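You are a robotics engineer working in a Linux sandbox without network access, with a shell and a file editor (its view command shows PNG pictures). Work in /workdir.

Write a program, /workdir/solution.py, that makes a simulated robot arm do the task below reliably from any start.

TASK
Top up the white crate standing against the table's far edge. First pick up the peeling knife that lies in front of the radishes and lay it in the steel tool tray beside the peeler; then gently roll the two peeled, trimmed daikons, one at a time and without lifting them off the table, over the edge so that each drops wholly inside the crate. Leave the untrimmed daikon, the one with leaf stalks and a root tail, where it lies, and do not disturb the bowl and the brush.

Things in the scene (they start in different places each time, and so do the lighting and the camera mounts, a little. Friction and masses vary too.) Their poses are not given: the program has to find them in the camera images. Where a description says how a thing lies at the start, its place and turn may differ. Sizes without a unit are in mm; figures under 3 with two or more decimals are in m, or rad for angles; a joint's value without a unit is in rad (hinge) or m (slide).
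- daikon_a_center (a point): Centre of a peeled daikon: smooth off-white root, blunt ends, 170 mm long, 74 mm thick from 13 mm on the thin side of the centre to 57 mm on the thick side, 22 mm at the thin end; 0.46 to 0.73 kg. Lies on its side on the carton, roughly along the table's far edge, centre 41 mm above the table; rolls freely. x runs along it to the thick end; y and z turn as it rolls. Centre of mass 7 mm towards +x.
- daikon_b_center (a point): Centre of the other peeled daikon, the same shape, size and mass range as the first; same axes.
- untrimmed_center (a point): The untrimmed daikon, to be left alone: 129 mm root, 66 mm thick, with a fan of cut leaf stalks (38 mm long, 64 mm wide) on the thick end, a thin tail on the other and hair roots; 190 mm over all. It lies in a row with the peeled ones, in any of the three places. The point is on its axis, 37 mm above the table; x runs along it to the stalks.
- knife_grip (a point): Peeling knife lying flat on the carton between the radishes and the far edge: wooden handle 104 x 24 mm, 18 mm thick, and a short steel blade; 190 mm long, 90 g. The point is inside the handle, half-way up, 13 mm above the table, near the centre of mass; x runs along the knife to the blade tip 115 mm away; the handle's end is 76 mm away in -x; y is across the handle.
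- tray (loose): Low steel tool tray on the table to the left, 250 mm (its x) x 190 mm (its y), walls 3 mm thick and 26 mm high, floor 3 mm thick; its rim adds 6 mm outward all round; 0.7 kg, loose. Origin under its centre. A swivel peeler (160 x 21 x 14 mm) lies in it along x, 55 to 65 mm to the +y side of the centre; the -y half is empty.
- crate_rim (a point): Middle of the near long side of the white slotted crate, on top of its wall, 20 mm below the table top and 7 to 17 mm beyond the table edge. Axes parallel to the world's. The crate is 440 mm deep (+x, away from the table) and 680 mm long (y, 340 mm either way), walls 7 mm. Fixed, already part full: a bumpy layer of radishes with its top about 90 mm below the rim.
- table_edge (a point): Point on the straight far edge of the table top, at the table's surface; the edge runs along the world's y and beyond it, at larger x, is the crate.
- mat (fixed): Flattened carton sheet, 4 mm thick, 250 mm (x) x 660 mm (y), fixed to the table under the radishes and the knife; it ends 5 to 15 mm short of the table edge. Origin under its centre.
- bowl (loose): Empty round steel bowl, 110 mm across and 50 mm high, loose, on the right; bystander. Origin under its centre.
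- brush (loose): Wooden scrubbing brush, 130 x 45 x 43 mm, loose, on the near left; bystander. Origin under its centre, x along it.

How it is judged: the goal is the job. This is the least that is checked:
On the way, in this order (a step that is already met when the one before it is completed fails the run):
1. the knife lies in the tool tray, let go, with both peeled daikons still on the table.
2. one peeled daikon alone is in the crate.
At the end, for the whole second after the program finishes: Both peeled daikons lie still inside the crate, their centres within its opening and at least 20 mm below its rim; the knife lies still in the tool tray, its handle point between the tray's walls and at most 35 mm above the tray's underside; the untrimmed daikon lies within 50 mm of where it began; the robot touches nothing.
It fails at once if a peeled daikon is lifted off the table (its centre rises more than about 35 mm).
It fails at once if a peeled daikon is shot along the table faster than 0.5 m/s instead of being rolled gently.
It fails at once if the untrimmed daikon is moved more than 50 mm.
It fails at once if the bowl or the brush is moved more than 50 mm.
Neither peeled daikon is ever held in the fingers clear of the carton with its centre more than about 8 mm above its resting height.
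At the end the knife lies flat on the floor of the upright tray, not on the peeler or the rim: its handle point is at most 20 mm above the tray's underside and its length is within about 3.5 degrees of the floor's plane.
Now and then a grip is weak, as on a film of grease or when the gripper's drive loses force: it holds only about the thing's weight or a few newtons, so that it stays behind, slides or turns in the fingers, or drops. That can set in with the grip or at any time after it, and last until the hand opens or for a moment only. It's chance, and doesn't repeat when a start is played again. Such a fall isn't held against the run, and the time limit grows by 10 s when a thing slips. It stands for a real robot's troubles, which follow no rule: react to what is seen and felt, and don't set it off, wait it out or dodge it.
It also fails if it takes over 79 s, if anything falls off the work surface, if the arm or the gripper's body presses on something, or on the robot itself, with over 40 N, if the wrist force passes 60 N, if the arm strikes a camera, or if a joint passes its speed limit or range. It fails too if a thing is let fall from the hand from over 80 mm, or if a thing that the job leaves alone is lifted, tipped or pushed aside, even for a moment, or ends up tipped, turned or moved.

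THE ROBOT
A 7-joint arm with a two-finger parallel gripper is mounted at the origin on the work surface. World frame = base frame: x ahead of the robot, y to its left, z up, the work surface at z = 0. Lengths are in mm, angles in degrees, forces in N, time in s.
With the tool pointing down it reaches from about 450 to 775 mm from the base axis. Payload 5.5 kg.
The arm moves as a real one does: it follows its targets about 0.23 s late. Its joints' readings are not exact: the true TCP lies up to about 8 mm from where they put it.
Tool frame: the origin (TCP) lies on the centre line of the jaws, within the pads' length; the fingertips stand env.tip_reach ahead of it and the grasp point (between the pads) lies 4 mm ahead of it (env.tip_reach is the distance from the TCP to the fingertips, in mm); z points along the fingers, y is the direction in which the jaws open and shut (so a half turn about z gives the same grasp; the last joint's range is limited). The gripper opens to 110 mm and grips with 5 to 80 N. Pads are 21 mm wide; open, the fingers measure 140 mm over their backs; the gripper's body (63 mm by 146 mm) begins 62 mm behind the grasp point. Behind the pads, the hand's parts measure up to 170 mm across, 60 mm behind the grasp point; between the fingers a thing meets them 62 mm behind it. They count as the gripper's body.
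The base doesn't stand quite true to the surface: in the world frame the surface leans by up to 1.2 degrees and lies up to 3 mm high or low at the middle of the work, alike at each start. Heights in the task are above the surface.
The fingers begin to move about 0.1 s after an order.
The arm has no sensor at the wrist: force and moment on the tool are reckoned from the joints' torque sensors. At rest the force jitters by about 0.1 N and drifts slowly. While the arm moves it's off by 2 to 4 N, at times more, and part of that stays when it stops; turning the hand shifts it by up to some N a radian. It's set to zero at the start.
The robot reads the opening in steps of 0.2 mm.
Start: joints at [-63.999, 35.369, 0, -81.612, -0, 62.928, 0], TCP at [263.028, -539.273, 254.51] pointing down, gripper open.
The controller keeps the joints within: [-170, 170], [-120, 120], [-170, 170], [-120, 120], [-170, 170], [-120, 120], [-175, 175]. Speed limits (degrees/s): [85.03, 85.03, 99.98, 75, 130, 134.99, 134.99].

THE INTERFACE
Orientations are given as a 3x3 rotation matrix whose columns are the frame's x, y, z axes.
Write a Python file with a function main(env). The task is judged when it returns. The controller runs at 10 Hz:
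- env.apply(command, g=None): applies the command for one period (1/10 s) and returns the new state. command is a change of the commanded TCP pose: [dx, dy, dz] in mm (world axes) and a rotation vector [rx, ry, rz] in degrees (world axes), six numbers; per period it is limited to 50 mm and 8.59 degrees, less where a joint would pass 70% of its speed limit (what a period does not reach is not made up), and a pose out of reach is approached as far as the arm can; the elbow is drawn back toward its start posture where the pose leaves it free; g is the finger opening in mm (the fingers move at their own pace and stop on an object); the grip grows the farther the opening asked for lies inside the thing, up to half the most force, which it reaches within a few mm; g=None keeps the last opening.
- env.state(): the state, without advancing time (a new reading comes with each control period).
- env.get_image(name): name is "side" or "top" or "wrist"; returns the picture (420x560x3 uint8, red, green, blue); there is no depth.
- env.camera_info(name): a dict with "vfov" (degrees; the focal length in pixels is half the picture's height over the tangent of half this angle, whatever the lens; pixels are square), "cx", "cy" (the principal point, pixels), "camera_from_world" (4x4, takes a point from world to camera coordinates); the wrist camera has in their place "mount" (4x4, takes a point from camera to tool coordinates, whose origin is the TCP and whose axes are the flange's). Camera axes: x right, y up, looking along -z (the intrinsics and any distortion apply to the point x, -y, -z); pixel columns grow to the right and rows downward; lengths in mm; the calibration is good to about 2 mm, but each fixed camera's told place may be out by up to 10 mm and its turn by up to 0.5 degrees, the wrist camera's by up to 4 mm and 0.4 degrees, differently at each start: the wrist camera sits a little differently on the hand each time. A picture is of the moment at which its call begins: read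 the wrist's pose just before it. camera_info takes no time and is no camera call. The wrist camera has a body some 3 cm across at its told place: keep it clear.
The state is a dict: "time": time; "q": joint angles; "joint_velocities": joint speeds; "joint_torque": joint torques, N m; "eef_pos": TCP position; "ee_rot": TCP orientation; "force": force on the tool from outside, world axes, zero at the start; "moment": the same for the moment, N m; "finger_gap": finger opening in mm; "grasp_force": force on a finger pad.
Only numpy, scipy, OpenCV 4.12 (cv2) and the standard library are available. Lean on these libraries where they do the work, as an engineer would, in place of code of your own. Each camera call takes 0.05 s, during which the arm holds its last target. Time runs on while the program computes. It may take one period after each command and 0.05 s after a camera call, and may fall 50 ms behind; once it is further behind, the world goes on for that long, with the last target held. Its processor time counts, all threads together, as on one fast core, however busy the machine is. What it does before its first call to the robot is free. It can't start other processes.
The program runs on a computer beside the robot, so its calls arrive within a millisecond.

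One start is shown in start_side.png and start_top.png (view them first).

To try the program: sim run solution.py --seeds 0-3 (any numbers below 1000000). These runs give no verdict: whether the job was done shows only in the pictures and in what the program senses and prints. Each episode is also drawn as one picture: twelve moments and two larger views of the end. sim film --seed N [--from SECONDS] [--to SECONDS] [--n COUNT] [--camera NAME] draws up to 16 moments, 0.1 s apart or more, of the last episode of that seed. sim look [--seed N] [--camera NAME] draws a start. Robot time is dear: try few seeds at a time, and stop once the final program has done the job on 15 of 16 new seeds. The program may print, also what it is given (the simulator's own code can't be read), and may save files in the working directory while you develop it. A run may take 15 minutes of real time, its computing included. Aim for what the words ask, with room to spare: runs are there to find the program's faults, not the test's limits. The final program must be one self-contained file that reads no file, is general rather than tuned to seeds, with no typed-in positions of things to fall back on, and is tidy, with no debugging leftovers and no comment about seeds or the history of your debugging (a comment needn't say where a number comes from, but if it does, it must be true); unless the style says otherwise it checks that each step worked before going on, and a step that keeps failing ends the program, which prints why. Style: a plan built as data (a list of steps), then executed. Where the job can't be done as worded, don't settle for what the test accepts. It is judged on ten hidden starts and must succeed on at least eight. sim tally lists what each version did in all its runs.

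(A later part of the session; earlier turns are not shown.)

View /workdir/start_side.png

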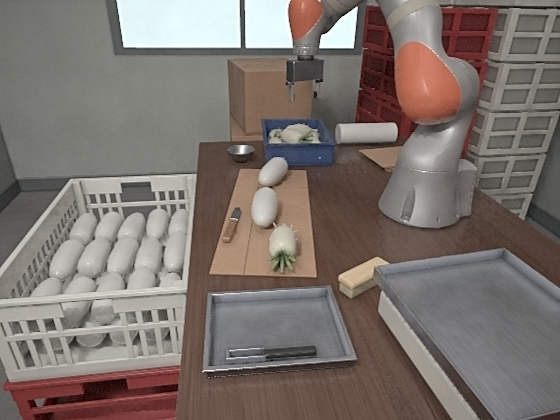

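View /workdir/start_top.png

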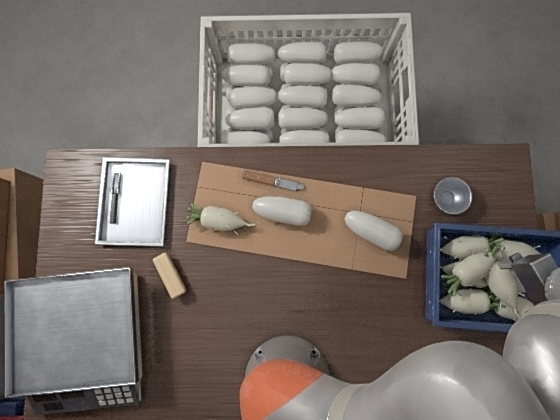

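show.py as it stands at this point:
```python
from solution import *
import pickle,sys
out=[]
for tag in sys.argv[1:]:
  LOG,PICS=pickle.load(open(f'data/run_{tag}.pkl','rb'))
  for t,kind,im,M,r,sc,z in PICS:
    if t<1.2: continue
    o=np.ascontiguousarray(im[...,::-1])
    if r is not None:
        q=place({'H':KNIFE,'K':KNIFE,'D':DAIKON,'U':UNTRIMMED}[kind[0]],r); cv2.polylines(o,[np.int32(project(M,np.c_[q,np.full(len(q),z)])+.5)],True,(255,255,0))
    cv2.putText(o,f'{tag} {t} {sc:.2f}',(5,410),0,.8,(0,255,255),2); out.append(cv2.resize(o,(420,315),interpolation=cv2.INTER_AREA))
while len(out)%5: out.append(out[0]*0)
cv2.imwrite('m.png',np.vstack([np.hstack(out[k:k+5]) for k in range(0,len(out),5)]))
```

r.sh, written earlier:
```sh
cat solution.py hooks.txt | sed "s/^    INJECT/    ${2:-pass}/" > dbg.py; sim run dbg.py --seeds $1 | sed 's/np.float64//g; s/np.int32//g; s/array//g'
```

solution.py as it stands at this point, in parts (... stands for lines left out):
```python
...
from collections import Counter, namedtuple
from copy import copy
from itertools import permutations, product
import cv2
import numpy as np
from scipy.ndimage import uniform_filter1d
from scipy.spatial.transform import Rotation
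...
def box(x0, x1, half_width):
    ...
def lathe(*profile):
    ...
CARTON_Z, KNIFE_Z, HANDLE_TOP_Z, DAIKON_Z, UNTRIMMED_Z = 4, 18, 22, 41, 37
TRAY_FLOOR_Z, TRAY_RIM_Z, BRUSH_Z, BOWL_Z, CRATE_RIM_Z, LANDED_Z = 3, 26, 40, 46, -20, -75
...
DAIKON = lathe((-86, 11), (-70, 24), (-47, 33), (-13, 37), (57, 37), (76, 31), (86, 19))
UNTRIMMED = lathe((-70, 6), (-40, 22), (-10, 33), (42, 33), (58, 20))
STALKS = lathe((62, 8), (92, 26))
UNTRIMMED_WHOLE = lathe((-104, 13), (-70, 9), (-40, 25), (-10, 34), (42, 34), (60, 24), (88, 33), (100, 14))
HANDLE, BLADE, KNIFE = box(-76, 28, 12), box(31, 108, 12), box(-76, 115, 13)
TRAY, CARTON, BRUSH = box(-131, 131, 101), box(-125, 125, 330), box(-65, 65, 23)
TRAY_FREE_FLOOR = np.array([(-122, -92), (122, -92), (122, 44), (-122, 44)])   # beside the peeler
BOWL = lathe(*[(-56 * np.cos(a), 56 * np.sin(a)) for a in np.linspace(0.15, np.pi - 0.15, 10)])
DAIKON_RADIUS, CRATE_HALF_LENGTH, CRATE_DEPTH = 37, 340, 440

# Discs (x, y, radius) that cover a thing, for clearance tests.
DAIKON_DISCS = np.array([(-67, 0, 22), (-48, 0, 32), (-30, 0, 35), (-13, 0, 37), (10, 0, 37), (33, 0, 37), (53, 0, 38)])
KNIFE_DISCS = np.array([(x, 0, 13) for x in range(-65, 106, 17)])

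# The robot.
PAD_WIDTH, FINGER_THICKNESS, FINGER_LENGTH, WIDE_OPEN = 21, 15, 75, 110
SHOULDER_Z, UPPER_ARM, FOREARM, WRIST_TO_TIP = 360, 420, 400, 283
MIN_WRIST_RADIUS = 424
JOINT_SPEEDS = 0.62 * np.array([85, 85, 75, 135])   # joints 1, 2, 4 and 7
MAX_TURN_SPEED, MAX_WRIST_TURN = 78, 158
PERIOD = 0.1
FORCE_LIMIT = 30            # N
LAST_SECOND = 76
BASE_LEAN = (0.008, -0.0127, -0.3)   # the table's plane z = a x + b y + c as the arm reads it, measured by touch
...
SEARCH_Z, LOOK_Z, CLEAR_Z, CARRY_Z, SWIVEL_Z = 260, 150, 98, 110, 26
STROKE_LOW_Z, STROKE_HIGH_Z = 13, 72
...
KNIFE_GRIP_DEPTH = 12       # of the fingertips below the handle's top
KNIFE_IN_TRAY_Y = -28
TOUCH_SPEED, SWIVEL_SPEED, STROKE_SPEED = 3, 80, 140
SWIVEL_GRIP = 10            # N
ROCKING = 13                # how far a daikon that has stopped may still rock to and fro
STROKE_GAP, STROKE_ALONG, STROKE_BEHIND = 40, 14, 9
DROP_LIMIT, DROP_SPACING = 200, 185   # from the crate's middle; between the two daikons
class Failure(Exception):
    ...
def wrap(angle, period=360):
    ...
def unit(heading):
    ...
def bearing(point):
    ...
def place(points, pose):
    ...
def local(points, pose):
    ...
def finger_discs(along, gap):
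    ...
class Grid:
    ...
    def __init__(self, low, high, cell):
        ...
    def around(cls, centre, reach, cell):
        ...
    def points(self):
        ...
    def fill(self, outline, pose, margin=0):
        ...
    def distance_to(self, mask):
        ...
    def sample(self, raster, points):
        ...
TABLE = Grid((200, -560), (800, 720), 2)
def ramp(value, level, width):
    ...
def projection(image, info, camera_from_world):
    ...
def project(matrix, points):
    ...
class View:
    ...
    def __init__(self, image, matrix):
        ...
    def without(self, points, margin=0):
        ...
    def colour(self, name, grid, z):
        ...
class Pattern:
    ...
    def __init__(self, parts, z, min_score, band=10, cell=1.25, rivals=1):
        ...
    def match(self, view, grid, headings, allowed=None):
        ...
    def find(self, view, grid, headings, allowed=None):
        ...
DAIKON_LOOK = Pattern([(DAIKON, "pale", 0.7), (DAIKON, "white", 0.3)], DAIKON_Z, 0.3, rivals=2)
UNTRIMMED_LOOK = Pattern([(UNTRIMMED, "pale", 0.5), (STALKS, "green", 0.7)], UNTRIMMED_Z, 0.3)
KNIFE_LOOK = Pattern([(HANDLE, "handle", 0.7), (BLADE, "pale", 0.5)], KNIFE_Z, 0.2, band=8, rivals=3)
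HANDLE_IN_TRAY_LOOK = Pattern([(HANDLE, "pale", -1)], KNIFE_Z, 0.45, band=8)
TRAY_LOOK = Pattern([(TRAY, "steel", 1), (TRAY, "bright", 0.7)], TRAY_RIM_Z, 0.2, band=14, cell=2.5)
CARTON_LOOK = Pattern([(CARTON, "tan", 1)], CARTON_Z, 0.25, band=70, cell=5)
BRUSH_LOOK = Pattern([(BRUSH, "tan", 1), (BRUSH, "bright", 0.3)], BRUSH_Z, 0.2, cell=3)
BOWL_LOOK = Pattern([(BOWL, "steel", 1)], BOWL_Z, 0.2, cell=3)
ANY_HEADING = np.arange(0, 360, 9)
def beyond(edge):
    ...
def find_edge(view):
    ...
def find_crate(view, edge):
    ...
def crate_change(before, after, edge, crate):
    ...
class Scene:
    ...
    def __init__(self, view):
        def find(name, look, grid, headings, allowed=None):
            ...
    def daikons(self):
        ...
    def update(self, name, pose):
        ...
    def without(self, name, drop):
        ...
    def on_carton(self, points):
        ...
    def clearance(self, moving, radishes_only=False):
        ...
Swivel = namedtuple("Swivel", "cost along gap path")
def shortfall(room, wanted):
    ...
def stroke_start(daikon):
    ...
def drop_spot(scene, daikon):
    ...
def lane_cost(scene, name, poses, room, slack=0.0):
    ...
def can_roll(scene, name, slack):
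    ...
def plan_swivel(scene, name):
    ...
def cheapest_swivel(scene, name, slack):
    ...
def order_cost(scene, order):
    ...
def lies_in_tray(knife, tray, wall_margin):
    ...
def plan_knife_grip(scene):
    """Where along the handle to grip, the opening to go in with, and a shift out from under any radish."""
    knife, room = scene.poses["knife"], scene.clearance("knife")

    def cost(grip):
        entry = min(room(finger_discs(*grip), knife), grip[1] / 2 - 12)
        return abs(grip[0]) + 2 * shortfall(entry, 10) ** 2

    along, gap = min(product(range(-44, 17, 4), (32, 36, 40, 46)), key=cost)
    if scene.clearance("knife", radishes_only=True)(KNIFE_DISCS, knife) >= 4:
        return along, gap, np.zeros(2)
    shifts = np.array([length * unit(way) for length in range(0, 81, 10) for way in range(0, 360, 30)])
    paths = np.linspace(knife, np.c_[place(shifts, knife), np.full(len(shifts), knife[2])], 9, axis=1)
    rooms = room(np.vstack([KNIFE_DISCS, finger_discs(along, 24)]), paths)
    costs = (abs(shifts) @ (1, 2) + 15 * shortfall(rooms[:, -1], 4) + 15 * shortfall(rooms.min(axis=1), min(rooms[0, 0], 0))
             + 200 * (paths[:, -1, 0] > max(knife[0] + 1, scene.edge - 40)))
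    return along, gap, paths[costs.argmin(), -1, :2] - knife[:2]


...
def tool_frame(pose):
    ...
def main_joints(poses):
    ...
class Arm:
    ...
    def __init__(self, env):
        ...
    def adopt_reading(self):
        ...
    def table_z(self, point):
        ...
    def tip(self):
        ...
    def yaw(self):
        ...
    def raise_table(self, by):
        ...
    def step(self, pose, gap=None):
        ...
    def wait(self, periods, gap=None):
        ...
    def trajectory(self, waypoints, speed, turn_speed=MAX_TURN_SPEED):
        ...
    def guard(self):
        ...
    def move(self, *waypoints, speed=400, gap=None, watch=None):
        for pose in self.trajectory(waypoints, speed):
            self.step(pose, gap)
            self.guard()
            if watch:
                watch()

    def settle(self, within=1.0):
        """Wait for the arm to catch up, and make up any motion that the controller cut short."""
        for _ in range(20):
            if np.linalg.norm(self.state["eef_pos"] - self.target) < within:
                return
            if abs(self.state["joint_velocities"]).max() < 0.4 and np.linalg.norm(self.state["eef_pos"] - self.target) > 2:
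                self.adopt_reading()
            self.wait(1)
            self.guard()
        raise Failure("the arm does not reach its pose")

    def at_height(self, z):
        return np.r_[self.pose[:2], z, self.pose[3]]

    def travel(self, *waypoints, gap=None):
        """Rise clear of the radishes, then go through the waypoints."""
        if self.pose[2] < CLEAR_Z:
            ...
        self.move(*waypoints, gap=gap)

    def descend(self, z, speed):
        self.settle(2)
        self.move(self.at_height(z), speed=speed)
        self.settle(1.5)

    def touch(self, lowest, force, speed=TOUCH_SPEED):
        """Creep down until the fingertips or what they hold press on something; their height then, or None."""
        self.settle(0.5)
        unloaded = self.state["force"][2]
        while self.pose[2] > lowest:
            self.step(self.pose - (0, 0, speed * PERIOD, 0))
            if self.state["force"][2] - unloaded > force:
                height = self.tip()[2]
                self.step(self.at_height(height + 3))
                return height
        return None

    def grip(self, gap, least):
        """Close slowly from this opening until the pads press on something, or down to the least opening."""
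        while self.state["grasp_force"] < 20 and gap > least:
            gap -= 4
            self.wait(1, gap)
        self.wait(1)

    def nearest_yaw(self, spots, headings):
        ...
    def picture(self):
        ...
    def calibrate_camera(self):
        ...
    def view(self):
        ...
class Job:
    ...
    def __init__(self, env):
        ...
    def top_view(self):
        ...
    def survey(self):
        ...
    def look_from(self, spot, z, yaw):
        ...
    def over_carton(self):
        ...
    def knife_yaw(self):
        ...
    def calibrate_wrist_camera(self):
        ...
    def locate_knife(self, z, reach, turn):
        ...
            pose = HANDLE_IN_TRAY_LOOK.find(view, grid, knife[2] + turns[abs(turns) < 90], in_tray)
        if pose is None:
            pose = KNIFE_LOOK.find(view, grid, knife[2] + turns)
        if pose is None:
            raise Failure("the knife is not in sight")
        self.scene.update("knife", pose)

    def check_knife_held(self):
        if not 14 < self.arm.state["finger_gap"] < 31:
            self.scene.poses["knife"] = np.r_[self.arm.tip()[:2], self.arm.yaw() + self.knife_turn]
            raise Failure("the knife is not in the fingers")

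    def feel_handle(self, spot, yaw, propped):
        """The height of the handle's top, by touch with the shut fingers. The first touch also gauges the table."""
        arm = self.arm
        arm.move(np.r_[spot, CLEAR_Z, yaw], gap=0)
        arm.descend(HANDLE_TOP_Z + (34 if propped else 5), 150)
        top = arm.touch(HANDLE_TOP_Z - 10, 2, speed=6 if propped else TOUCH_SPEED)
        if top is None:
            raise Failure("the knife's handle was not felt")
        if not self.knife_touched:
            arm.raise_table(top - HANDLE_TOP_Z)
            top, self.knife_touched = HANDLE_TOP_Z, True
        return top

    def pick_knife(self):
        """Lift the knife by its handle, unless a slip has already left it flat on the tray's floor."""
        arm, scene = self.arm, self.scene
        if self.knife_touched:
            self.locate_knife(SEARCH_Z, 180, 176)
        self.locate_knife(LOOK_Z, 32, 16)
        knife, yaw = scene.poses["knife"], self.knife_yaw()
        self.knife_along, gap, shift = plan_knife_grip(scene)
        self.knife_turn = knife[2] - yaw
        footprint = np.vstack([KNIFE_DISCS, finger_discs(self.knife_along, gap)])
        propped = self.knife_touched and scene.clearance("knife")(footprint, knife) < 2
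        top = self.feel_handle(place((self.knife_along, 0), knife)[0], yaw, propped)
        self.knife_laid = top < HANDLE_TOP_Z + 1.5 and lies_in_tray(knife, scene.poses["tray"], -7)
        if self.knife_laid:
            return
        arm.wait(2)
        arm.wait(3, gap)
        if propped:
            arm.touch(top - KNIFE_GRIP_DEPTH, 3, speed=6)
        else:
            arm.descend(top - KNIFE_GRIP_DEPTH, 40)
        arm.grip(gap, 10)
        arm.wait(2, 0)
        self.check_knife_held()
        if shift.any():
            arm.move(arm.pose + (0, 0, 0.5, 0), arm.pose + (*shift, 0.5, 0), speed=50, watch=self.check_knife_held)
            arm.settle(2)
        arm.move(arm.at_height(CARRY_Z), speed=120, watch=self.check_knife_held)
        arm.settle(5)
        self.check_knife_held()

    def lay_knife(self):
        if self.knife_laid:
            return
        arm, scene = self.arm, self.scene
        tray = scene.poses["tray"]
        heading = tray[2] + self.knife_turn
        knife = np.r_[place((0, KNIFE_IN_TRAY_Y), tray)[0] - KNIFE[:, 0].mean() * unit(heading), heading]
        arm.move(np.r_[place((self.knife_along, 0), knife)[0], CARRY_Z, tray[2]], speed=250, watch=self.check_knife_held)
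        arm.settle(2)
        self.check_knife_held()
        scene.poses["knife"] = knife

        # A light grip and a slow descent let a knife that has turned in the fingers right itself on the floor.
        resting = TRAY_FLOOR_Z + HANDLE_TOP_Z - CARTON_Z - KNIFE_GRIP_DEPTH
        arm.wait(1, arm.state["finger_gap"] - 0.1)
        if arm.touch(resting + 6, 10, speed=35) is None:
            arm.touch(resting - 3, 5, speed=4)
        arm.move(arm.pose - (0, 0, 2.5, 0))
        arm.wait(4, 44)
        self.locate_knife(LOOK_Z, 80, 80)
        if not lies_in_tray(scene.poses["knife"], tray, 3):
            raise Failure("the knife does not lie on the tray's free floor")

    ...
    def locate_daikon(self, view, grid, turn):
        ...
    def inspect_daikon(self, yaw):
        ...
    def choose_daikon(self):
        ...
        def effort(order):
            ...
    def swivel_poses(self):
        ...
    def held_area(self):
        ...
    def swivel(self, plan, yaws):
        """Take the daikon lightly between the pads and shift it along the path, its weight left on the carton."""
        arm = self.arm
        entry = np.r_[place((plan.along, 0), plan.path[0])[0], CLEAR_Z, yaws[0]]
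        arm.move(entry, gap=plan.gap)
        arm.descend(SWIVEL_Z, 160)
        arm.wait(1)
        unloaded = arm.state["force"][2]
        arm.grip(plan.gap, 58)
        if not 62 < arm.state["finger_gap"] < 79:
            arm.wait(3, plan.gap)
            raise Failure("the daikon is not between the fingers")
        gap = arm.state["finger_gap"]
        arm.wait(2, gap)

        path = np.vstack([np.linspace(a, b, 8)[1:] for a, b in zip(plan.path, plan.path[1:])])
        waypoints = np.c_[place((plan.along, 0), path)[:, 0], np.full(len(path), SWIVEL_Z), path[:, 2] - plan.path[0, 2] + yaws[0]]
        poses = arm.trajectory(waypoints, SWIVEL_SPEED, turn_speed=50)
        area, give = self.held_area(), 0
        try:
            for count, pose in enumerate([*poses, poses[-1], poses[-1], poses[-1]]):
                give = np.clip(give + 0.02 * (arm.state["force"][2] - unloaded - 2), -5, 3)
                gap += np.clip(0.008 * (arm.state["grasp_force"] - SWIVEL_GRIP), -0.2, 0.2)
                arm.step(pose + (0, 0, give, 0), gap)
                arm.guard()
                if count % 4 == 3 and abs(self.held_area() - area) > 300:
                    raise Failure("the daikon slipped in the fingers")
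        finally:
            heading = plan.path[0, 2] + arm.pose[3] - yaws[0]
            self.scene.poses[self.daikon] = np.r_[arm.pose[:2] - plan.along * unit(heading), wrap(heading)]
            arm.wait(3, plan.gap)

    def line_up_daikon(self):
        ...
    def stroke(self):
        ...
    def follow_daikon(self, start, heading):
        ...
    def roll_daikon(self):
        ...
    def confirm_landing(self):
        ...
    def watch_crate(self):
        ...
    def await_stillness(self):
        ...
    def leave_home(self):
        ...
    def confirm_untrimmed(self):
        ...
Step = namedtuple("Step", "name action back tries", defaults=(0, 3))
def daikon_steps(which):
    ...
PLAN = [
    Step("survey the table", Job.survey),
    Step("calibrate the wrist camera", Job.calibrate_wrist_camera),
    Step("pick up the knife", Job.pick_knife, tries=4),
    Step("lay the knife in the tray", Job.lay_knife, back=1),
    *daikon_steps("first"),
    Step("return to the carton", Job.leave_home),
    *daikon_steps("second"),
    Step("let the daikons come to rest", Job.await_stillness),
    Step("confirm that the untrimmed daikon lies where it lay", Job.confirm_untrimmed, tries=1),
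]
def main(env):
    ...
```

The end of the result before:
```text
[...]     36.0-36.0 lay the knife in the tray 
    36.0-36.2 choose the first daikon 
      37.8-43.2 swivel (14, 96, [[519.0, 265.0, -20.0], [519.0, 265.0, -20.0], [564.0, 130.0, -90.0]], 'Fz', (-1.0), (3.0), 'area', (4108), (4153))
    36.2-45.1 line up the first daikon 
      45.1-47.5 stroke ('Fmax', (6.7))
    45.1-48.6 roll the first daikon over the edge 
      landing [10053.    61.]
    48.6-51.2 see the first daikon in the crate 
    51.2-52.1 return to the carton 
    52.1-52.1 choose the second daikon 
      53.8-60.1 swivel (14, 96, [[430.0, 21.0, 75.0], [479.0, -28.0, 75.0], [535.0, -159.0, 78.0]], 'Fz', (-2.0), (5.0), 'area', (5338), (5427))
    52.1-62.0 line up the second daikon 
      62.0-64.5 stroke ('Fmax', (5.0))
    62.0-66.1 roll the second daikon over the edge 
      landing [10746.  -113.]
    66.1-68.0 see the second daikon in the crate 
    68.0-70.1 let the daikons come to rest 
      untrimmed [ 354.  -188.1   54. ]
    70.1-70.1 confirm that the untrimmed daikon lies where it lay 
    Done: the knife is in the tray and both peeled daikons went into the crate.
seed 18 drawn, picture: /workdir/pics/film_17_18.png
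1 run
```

```bash
cd /workdir; python3 -c "
import pickle,numpy as np
np.set_printoptions(precision=1,suppress=True,linewidth=200)
L,_=pickle.load(open('data/run_46786.pkl','rb'))
for l in L:
  if 16.4<l[0]<18.8 or 20.3<l[0]<21.8 or 23.6<l[0]<25.3: print(round(l[0],2),l[1][:6],*l[2:5],round(l[5],1),round(l[6],1))"; sim film --seed 18 --from 14 --to 29 --n 12 --camera wrist
```

View /workdir/pics/part_3_18.png

```text
16.48 touch [578.7 355.4  24.9   9.1] [578.7 355.4  25.6] [ 0.  -1.7  1.8] 0.5 0.0
16.57 touch [578.7 355.4  24.6   9.1] [578.7 355.4  25.3] [ 0.2 -1.7  1.7] 0.5 0.0
16.68 touch [578.7 355.4  24.3   9.1] [578.7 355.4  25. ] [-1.2 -2.8  6.2] 0.5 2.2
16.77 touch [578.7 355.4  28.    9.1] [578.7 355.4  25. ] [-1.6 -2.8  8.7] 0.5 3.7
16.88  [578.7 355.4  28.    9.1] [578.7 355.4  25.7] [ 0.3 -2.5  1.3] 0.5 0.0
16.98  [578.7 355.4  28.    9.1] [578.7 355.4  26.9] [ 0.1 -2.   0.9] 0.5 0.0
17.07  [578.7 355.4  28.    9.1] [578.7 355.4  27.6] [ 0.2 -2.   1. ] 0.5 0.0
17.18  [578.7 355.4  28.    9.1] [578.7 355.4  27.8] [ 0.5 -2.1  1.1] 26.4 0.0
17.27  [578.7 355.4  28.    9.1] [578.7 355.4  27.9] [ 0.4 -1.8  1.1] 43.6 0.0
17.38  [578.7 355.4  24.2   9.1] [578.7 355.4  27.9] [ 0.5 -1.7  1.3] 45.8 0.0
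17.48  [578.7 355.4  20.5   9.1] [578.7 355.4  26.8] [ 0.6 -1.9  1.4] 45.9 0.0
17.57  [578.7 355.4  16.7   9.1] [578.7 355.4  24.2] [ 0.4 -1.8  1.9] 46.1 0.0
17.68  [578.7 355.4  13.    9.1] [578.7 355.4  20.9] [ 0.6 -2.4  2.2] 46.1 0.0
17.77  [578.7 355.4  13.    9.1] [578.7 355.4  17.4] [ 0.6 -2.1  1.2] 46.1 0.0
17.88  [578.7 355.4  13.    9.1] [578.7 355.3  14.9] [ 1.4 -2.4  1.5] 46.1 0.0
17.98  [578.7 355.4  13.    9.1] [578.6 355.4  13.7] [ 1.1 -2.4  1.3] 46.1 0.0
18.07  [578.7 355.4  13.    9.1] [578.7 355.4  13.3] [ 1.  -2.4  1.2] 46.1 0.0
18.18  [578.7 355.4  13.    9.1] [578.7 355.4  13.1] [ 1.  -2.7  1.5] 42.4 0.0
18.27  [578.7 355.4  13.    9.1] [578.7 355.4  13. ] [ 0.9 -2.5  1.3] 38.5 0.0
18.38  [578.7 355.4  13.    9.1] [578.7 355.4  13. ] [ 0.8 -2.6  1.3] 34.6 0.0
18.48  [578.7 355.4  13.    9.1] [578.7 355.4  13. ] [ 0.9 -2.5  1.5] 30.5 0.0
18.57  [578.7 355.4  13.    9.1] [578.7 355.4  13. ] [ 0.8 -2.8  1.5] 26.6 0.0
18.68  [578.7 355.4  13.    9.1] [578.7 355.4  13. ] [ 0.8 -2.3  1.4] 22.5 0.1
18.77  [578.7 355.4  13.    9.1] [578.7 355.4  13. ] [ 0.6 -1.6  1.8] 18.6 9.5
20.38  [578.7 355.4 110.    9.1] [578.8 355.4 107.8] [ 1.3 -2.9 -1.5] 18.0 38.9
20.48  [571.4 375.4 110.   10.1] [578.6 355.6 109.1] [ 1.8 -4.2 -1.1] 18.0 38.9
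20.57  [564.1 395.5 110.   11.1] [576.5 361.9 109.7] [ 1.8 -4.7 -0.8] 18.0 38.9
20.68  [556.8 415.6 110.   12.1] [571.6 375.8 109.9] [-0.3 -3.5 -1.5] 18.0 38.9
20.77  [549.4 435.6 110.   13. ] [565.3 393.4 109.9] [ 1.1 -3.5 -0.5] 18.0 38.9
20.88  [542.1 455.7 110.   14. ] [558.4 412.5 110. ] [ 1.1 -3.5 -1.5] 18.0 38.9
20.98  [534.8 475.8 110.   15. ] [551.3 432.2 110. ] [ 0.2 -3.3 -1.5] 18.0 38.9
21.07  [534.8 475.8 110.   15. ] [544.1 451.9 110. ] [ 1.1 -1.  -1.5] 18.0 38.9
21.18  [534.8 475.8 110.   15. ] [538.8 465.6 109.9] [-0.3 -1.8 -0.8] 18.0 38.9
21.27  [534.8 475.8 110.   15. ] [536.4 471.7 109.9] [ 0.6 -2.  -0.8] 18.0 38.9
21.38  [534.8 475.8 110.   15. ] [535.4 474.2 109.9] [ 1.2 -3.  -0.5] 18.0 38.9
21.48  [534.8 475.8 110.   15. ] [535.  475.1 109.9] [ 0.9 -3.2 -0.7] 18.0 38.9
21.57 touch [534.8 475.8 110.   15. ] [534.9 475.5 110. ] [ 0.9 -2.9 -0.7] 18.3 18.0
21.68 touch [534.8 475.8 106.5  15. ] [534.8 475.7 109.9] [ 1.1 -3.1 -0.3] 18.3 16.8
21.77 touch [534.8 475.8 103.   15. ] [534.9 475.7 108.8] [ 1.4 -2.9  0.3] 18.3 16.8
23.68 touch [534.8 475.8  36.5  15. ] [534.8 475.7  44.1] [-0.1 -1.7 -0.5] 18.3 16.8
23.77 touch [534.8 475.8  33.   15. ] [534.8 475.7  40.6] [ 0.3 -2.1  0.1] 18.3 16.8
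23.88 touch [534.8 475.8  29.5  15. ] [534.8 475.7  37.1] [ 0.8 -1.9  0.2] 18.3 16.8
23.98 touch [534.8 475.8  26.   15. ] [534.8 475.7  33.6] [ 1.1 -2.5 -0.2] 18.3 16.8
24.07 touch [534.8 475.8  22.5  15. ] [534.8 475.7  30.1] [ 0.8 -2.9 -0.5] 18.3 16.8
24.18 touch [534.8 475.8  19.   15. ] [534.8 475.7  26.6] [ 0.8 -2.3 -0.4] 18.3 16.8
24.27 touch [534.8 475.8  15.5  15. ] [534.8 475.7  23.1] [ 1.3 -2.6 -0.9] 18.3 16.8
24.38 touch [534.8 475.8  12.   15. ] [534.8 475.7  19.6] [ 0.7 -2.6 -0.3] 18.3 16.8
24.48 touch [534.8 475.8  12.   15. ] [534.9 475.7  16.2] [-0.7 -2.8 18.2] 18.3 10.4
24.57 touch [534.8 475.8  12.   15. ] [535.  475.8  14.1] [-0.4 -3.2  9.9] 18.0 5.0
24.68 touch [534.8 475.8  12.   15. ] [535.  475.9  13.2] [-0.2 -4.  10.5] 18.0 5.3
24.77 touch [534.8 475.8  12.   15. ] [535.1 475.9  12.8] [ 0.1 -4.5 10.8] 18.0 5.3
24.88 touch [534.8 475.8  12.   15. ] [535.1 475.9  12.6] [ 0.2 -4.6 11.4] 18.0 5.3
24.98 touch [534.8 475.8  12.   15. ] [535.1 475.9  12.5] [ 0.3 -4.4 11.3] 18.0 5.4
25.07 touch [534.8 475.8  12.   15. ] [535.1 475.9  12.5] [ 0.1 -4.7 12.1] 18.0 5.4
25.18 touch [534.8 475.8  12.   15. ] [535.1 475.9  12.5] [ 0.5 -4.6 11.1] 18.0 5.2
25.27 touch [534.8 475.8  12.   15. ] [535.1 475.9  12.5] [ 0.2 -4.7 11.9] 18.0 5.3
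picture: /workdir/pics/part_3_18.png
```

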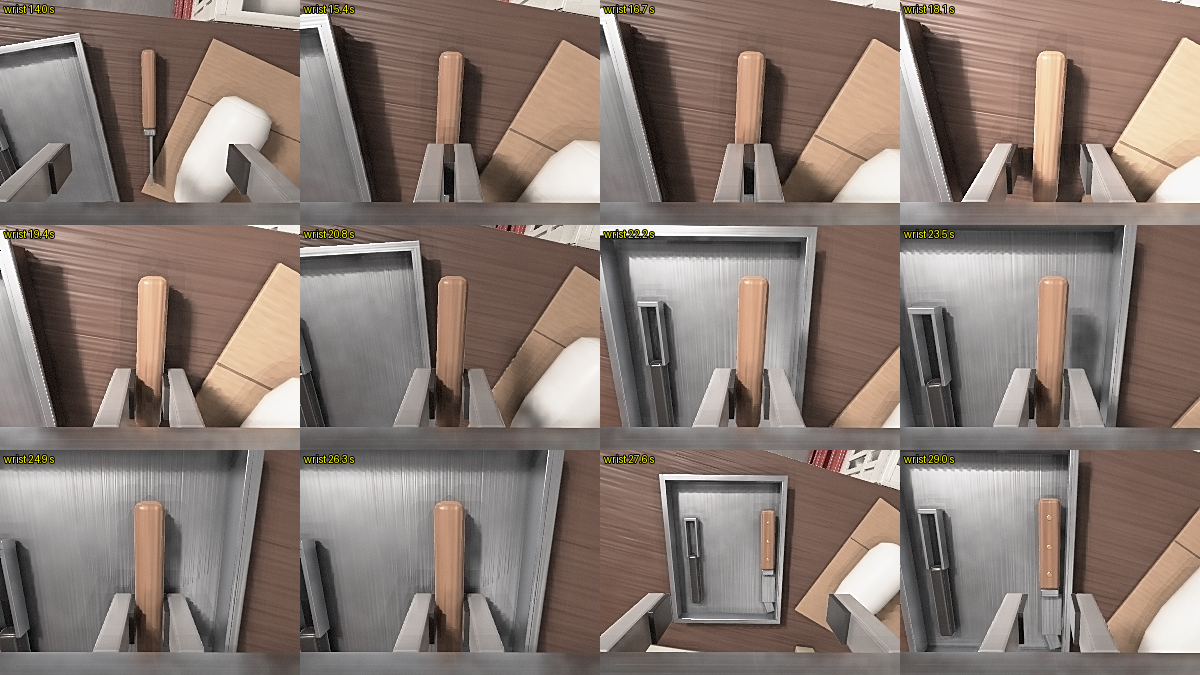

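```bash
cd /workdir; python3 - <<'E'
exec(open('ed.py').read())
between("    def settle(self","    def at_height",'''    def settle(self, within):
        """Wait for the arm to catch up, and make up any motion that the controller cut short."""
        for _ in range(20):
            behind = np.linalg.norm(self.state["eef_pos"] - self.target)
            resting = abs(self.state["joint_velocities"]).max() < 0.4
            if behind < within or (resting and behind < 1.2):
                return
            if resting and behind > 1.2 and np.linalg.norm(self.state["force"]) < 8:
                self.adopt_reading()
            self.wait(1)
            self.guard()
        raise Failure("the arm does not reach its pose")

''')
between("    def touch(self","    def grip(self",'''    def touch(self, force, *legs):
        """Creep down along legs (lowest height, speed) until something is pressed on; the height then, or None."""
        self.settle(0.5)
        unloaded = self.state["force"][2]
        for lowest, speed in legs:
            for pose in self.trajectory([self.at_height(lowest)], speed):
                self.step(pose)
                if self.state["force"][2] - unloaded > force:
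                    height = self.tip()[2]
                    self.step(self.at_height(height + 3))
                    return height
        return None

''')
rep("arm.touch(HANDLE_TOP_Z - 10, 2, speed=6 if propped else TOUCH_SPEED)","arm.touch(2, (HANDLE_TOP_Z - 10, TOUCH_SPEED * (2 if propped else 1)))")
rep("arm.touch(top - KNIFE_GRIP_DEPTH, 3, speed=6)","arm.touch(3, (top - KNIFE_GRIP_DEPTH, 2 * TOUCH_SPEED))")
between("        resting = TRAY_FLOOR_Z","        arm.wait(4, 44)",'''        gap = arm.state["finger_gap"]
        resting = TRAY_FLOOR_Z + (HANDLE_WIDTH + HANDLE_THICKNESS - gap) - KNIFE_GRIP_DEPTH
        arm.wait(1, gap - 0.1)
        if arm.touch(7, (resting + 6, 35), (resting - 3, 4)) is not None:
            arm.move(arm.pose - (0, 0, 2.5, 0))
''')
rep("DAIKON_RADIUS, CRATE_HALF_LENGTH,","HANDLE_WIDTH, HANDLE_THICKNESS = 24, 18\nDAIKON_RADIUS, CRATE_HALF_LENGTH,")
rep('''    def check_knife_held(self):
        if not 14 < self.arm.state["finger_gap"] < 31:''','''    def holds_knife(self):
        return HANDLE_THICKNESS - 4 < self.arm.state["finger_gap"] < HANDLE_WIDTH + 7

    def check_knife_held(self):
        if not self.holds_knife():''')
rep('''        if self.knife_touched:
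            self.locate_knife(SEARCH_Z''','''        if self.holds_knife():
            arm.wait(2, 0)
            return self.lift_knife()
        if self.knife_touched:
            self.locate_knife(SEARCH_Z''')
rep('''        arm.move(arm.at_height(CARRY_Z), speed=120, watch=self.check_knife_held)
        arm.settle(5)
''','''        self.lift_knife()

    def lift_knife(self):
        self.arm.move(self.arm.at_height(CARRY_Z), speed=120, watch=self.check_knife_held)
        self.arm.settle(5)
''')
rep("grip[1] / 2 - 12)","(grip[1] - HANDLE_WIDTH) / 2)")
rep("finger_discs(along, 24)","finger_discs(along, HANDLE_WIDTH)")
save()
E
bash r.sh 0-3 | grep -v -e 'locate_' -e 'stroke' -e survey -e calib -e return -e choose -e ' see the' -e 'let the'
```

```text
seed 0: ran (39.52 s, 1.22 s of it while the program computed)
  peaks (forces smoothed over 0.04 s; joint_speed as a share of its limit): {'wrist_N': 11.58, 'joint_speed': 0.56}
  printed:
    tag 69685
      untrimmed [ 520.  -253.4   76. ]
      5.2-7.5 touch 21.4
    3.6-10.8 pick up the knife edge 692 crate -72 shift [ 0.  -1.2]
      13.0-17.5 touch 10.4
    10.8-19.1 lay the knife in the tray 
      20.6-24.5 swivel (14, 96, [[486.0, 198.0, -85.0], [486.0, 198.0, -85.0], [456.0, 183.0, -102.0]], 'Fz', (-3.0), (3.0), 'area', (3996), (4018))
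    19.2-26.4 line up the first daikon 
    26.4-34.8 roll the first daikon over the edge 
      landing [11673.    68.]
    38.2-38.2 line up the second daikon 
    Could not line up the second daikon: there is no room to turn the daikon.
    38.2-38.2 line up the second daikon 
    Could not line up the second daikon: there is no room to turn the daikon.
    38.2-38.2 line up the second daikon 
    Could not line up the second daikon: there is no room to turn the daikon.
    38.2-38.2 line up the second daikon 
    Could not line up the second daikon: there is no room to turn the daikon.
    Giving up on that step; stopping.
seed 1: stopped at 8.47 s: the force at the wrist passed 60 N (8.47 s, 0.57 s of it while the program computed)
  peaks (forces smoothed over 0.04 s; joint_speed as a share of its limit): {'wrist_N': 61.48, 'joint_speed': 0.56}
  printed:
    tag 60165
      untrimmed [ 394.8 -158.8   76. ]
      5.3-7.6 touch 21.4
seed 2: ran (53.13 s, 1.48 s of it while the program computed)
  peaks (forces smoothed over 0.04 s; joint_speed as a share of its limit): {'wrist_N': 18.86, 'joint_speed': 0.56}
  printed:
    tag 73553
      untrimmed [429.4 196.  100. ]
      5.2-7.5 touch 21.5
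    3.5-10.9 pick up the knife edge 689 crate -83 shift [-5.2 -1.2]
      13.7-17.2 touch 14.3
    10.9-18.8 lay the knife in the tray 
    18.9-20.8 line up the first daikon 
    20.8-28.1 roll the first daikon over the edge 
      landing [12015.  -111.]
      32.2-38.3 swivel (14, 96, [[459.0, -265.0, -78.0], [459.0, -265.0, -78.0], [459.0, -70.0, -78.0]], 'Fz', (-1.0), (4.0), 'area', (3962), (3997))
    31.2-40.3 line up the second daikon 
    40.3-47.4 roll the second daikon over the edge 
      landing [13689.   228.]
      untrimmed [429.4 196.  100. ]
    51.8-51.8 confirm that the untrimmed daikon lies where it lay 
    Done: the knife is in the tray and both peeled daikons went into the crate.
seed 3: ran (58.77 s, 2.17 s of it while the program computed)
  peaks (forces smoothed over 0.04 s; joint_speed as a share of its limit): {'wrist_N': 13.2, 'joint_speed': 0.59}
  printed:
    tag 49490
      untrimmed [411.8 224.6 106. ]
      5.0-7.3 touch 21.4
    3.4-10.7 pick up the knife edge 690 crate -72 shift [4.  7.8]
      13.1-17.5 touch 10.8
    10.7-19.0 lay the knife in the tray 
      21.7-25.4 swivel (14, 96, [[431.0, 14.0, 80.0], [431.0, 14.0, 80.0], [461.0, 14.0, 90.0]], 'Fz', (-7.0), (10.0), 'area', (4111), (4121))
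    19.4-27.3 line up the first daikon 
    27.3-34.6 roll the first daikon over the edge 
      landing [11502.    73.]
      39.0-44.3 swivel (14, 96, [[482.0, -215.0, -1.0], [482.0, -215.0, -1.0], [482.0, -215.0, -90.0]], 'Fz', (-2.0), (4.0), 'area', (4082), (4161))
    37.9-46.2 line up the second daikon 
    46.2-53.4 roll the second daikon over the edge 
      landing [11880.  -125.]
      untrimmed [411.8 224.6 106. ]
    57.4-57.5 confirm that the untrimmed daikon lies where it lay 
    Done: the knife is in the tray and both peeled daikons went into the crate.
seed 0 drawn, picture: /workdir/pics/film_21_0.png
seed 1 drawn, picture: /workdir/pics/film_21_1.png
seed 2 drawn, picture: /workdir/pics/film_21_2.png
seed 3 drawn, picture: /workdir/pics/film_21_3.png
4 run
```

View /workdir/pics/film_21_1.png

```bash
cd /workdir; ls data; python3 -c "
import pickle,numpy as np
np.set_printoptions(precision=1,suppress=True,linewidth=200)
for tag,a,b in [(73553,16.2,17.8),(49490,23.5,25.4),(60165,7.3,9)]:
 L,_=pickle.load(open(f'data/run_{tag}.pkl','rb'))
 for l in L:
  if a<l[0]<b: print(round(l[0],2),l[1][:6],*l[2:5],round(l[5],1),round(l[6],1))"; python3 show.py 60165 69685
```

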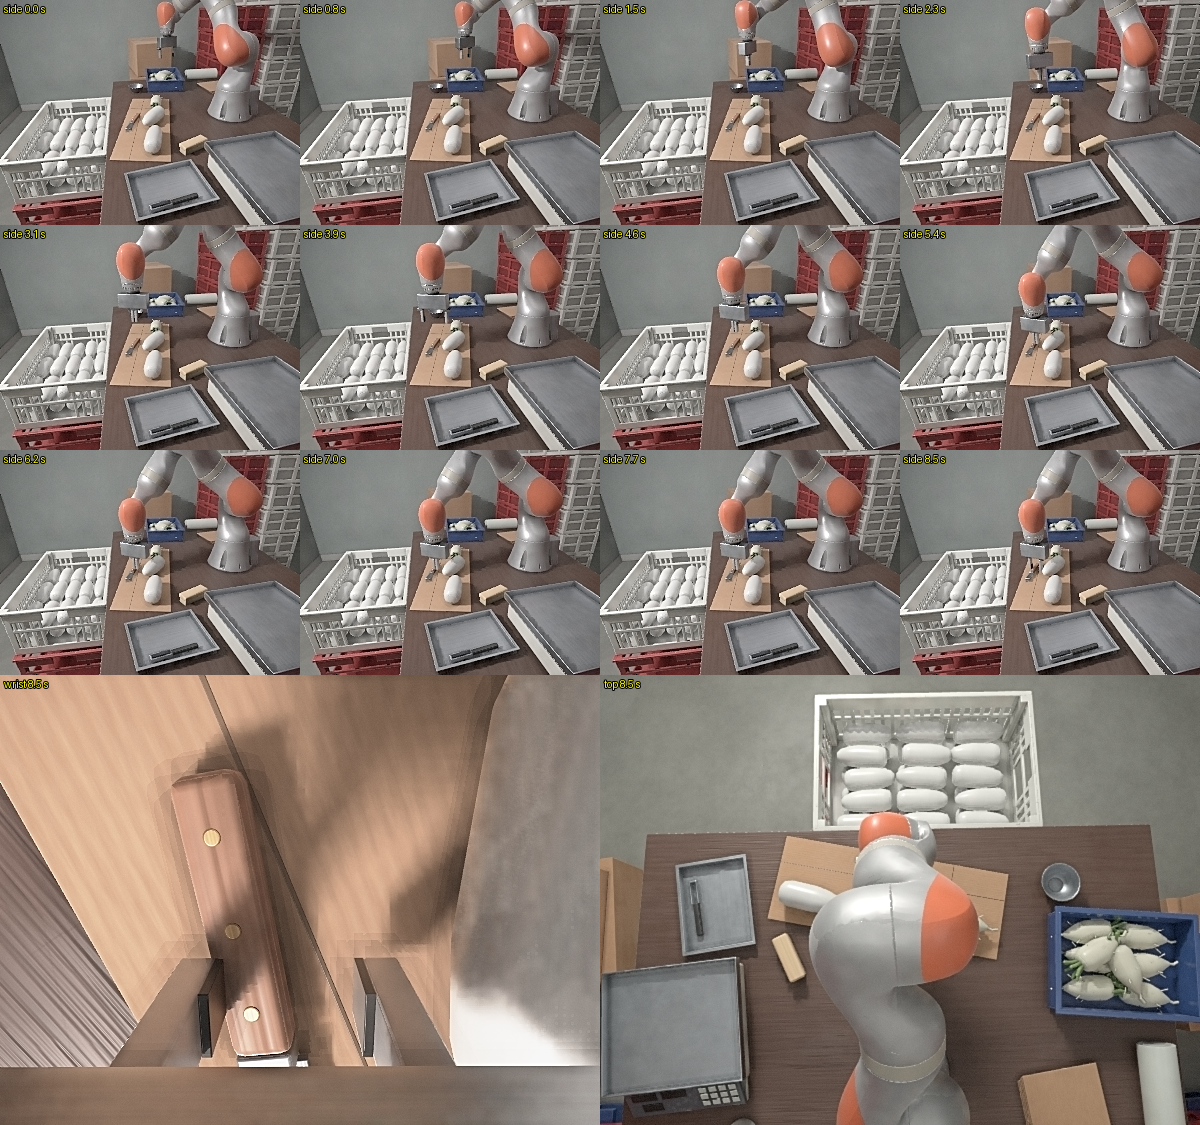

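```text
exp2.pkl
probe.pkl
run_45826.pkl
run_46786.pkl
run_49490.pkl
run_60165.pkl
run_69685.pkl
run_71005.pkl
run_73553.pkl
run_76565.pkl
16.23 touch [510.7 430.5  25.6  -4. ] [510.7 430.4  32.9] [0.3 0.2 0.4] 23.9 16.6
16.32 touch [510.7 430.5  22.2  -4. ] [510.7 430.4  29.5] [ 0.5  0.6 -0.3] 23.9 16.6
16.43 touch [510.7 430.5  18.8  -4. ] [510.7 430.4  26.2] [ 0.8  0.8 -0.7] 23.9 16.6
16.52 touch [510.7 430.5  15.4  -4. ] [510.7 430.5  22.8] [ 0.8  0.2 -0.5] 23.9 16.6
16.62 touch [510.7 430.5  15.1  -4. ] [510.7 430.4  19.5] [-0.2  1.  -0.8] 23.9 16.6
16.73 touch [510.7 430.5  14.7  -4. ] [510.7 430.4  17. ] [-0.2  0.2  0.9] 23.9 16.6
16.82 touch [510.7 430.5  14.3  -4. ] [510.7 430.5  15.8] [-0.9 -0.   2. ] 23.9 16.6
16.93 touch [510.7 430.5  13.9  -4. ] [510.8 430.5  15. ] [-1.  -0.1  2.3] 23.9 16.6
17.02 touch [510.7 430.5  13.5  -4. ] [510.8 430.5  14.5] [-0.7 -0.   2.3] 23.9 16.7
17.12 touch [510.7 430.5  13.1  -4. ] [510.8 430.6  14.3] [-2.2 -0.8 11.9] 23.9 16.7
17.23 touch [510.7 430.5  17.3  -4. ] [510.9 430.7  14.3] [-3.6 -1.7 18.3] 23.9 16.7
17.32  [510.7 430.5  14.8  -4. ] [510.8 430.5  14.8] [-0.2  0.  -0.4] 23.9 16.7
17.43  [510.7 430.5  14.8  -4. ] [510.8 430.5  15.3] [-0.5 -0.1 -1.3] 23.9 16.7
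17.52  [510.7 430.5  14.8  -4. ] [510.7 430.5  15.1] [-0.3 -0.  -0.8] 40.2 0.0
17.62  [510.7 430.5  14.8  -4. ] [510.7 430.4  15. ] [-0.1 -0.1 -0.6] 43.5 0.0
17.73  [510.7 430.5  14.8  -4. ] [510.7 430.4  14.9] [-0.3 -0.  -0.5] 43.9 0.0
23.57 swivel [433.7  27.9  26.   80. ] [433.7  27.9  26. ] [-0.2 -0.8 -0.8] 88.5 0.0
23.68 swivel [433.7  27.9  26.   80. ] [433.7  27.9  26. ] [-0.2 -0.8 -0.7] 84.6 0.0
23.77 swivel [433.7  27.9  26.   80. ] [433.7  27.9  26. ] [-0.2 -0.8 -0.6] 80.6 0.0
23.88 swivel [433.7  27.9  26.   80. ] [433.7  27.9  26. ] [-0.3 -0.9 -0.6] 76.6 0.0
23.98 swivel [433.7  27.9  26.   80. ] [433.8  27.9  26. ] [ 0.1 -0.8  0. ] 72.9 39.3
24.07 swivel [433.7  27.9  26.   80. ] [433.8  27.9  26. ] [ 0.1 -0.8 -0.2] 72.9 40.0
24.18 swivel [433.7  27.9  26.   80. ] [433.8  27.9  26. ] [ 0.1 -0.7 -0. ] 72.9 40.0
24.27 swivel [433.7  27.9  26.   80. ] [433.8  27.9  26. ] [ 0.1 -0.8 -0.4] 73.2 11.2
24.43 swivel [440.6  28.   26.   82.5] [433.8  27.8  26. ] [-2.4 -1.2  1.7] 73.2 11.2
24.52 swivel [447.5  28.   26.   85. ] [435.5  27.8  26. ] [-8.9 -1.5 10.4] 73.2 11.0
24.62 swivel [454.4  28.1  26.2  87.5] [440.2  27.9  26. ] [-8.7 -1.4  9.5] 73.2 10.7
24.73 swivel [461.3  28.1  26.3  90. ] [446.4  28.   26. ] [-7.2 -1.5  3.8] 73.2 10.3
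24.88 swivel [461.3  28.1  26.4  90. ] [455.8  28.1  26.1] [-1.9 -1.  -6. ] 73.2 10.2
24.98 swivel [461.3  28.1  26.2  90. ] [458.9  28.1  26.2] [-1.8 -0.8 -6.9] 73.2 10.1
25.07 swivel [461.3  28.1  26.1  90. ] [460.3  28.1  26.2] [-2.  -0.2 -6.5] 73.2 10.0
25.18 swivel [461.3  28.1  26.1  90. ] [460.8  28.   26.1] [-3.3 -0.1 -4.8] 73.2 10.0
25.27 swivel [461.3  28.1  26.1  90. ] [461.2  28.1  26.1] [-2.2  0.  -1.1] 91.2 0.0
25.38 swivel [461.3  28.1  26.1  90. ] [461.3  28.1  26.1] [-2.2 -0.2 -1.3] 95.4 0.0
7.32 touch [ 545.1   29.    21.3 -123. ] [545.1  29.   22. ] [-2.5  0.7  1.8] 0.5 0.0
7.42 touch [ 545.1   29.    21.  -123. ] [545.1  29.   21.7] [-2.8  0.6  1.6] 0.5 0.0
7.52 touch [ 545.1   29.    20.7 -123. ] [545.1  29.   21.4] [-5.1  0.7 10.2] 0.5 4.3
7.62 touch [ 545.1   29.    24.4 -123. ] [545.1  29.   21.4] [-7.   0.8 16. ] 0.5 7.3
7.72  [ 545.1   29.    25.  -123. ] [545.1  29.   22.7] [-2.6  0.7  1.5] 0.5 0.0
7.82  [ 545.1   29.    25.  -123. ] [545.1  29.   23.9] [-2.3  0.5  1.7] 0.5 0.0
7.92  [ 545.1   29.    25.  -123. ] [545.1  29.   24.6] [-2.4  0.4  1. ] 0.5 0.0
8.02  [ 545.1   29.    25.  -123. ] [545.1  29.   24.8] [-2.   0.1  1.3] 26.4 0.0
8.12  [ 545.1   29.    25.  -123. ] [545.1  29.   24.9] [-2.2  0.2  1.3] 43.6 0.0
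8.22  [ 545.1   29.    21.2 -123. ] [545.1  29.   24.9] [-2.   0.4  1.2] 45.8 0.0
8.32  [ 545.1   29.    17.5 -123. ] [545.1  29.   23.8] [-2.2 -0.2  1.7] 45.9 0.0
8.42  [ 545.1   29.    13.7 -123. ] [545.6  28.9  21.6] [-6.  -4.6 51.4] 46.1 25.1
```

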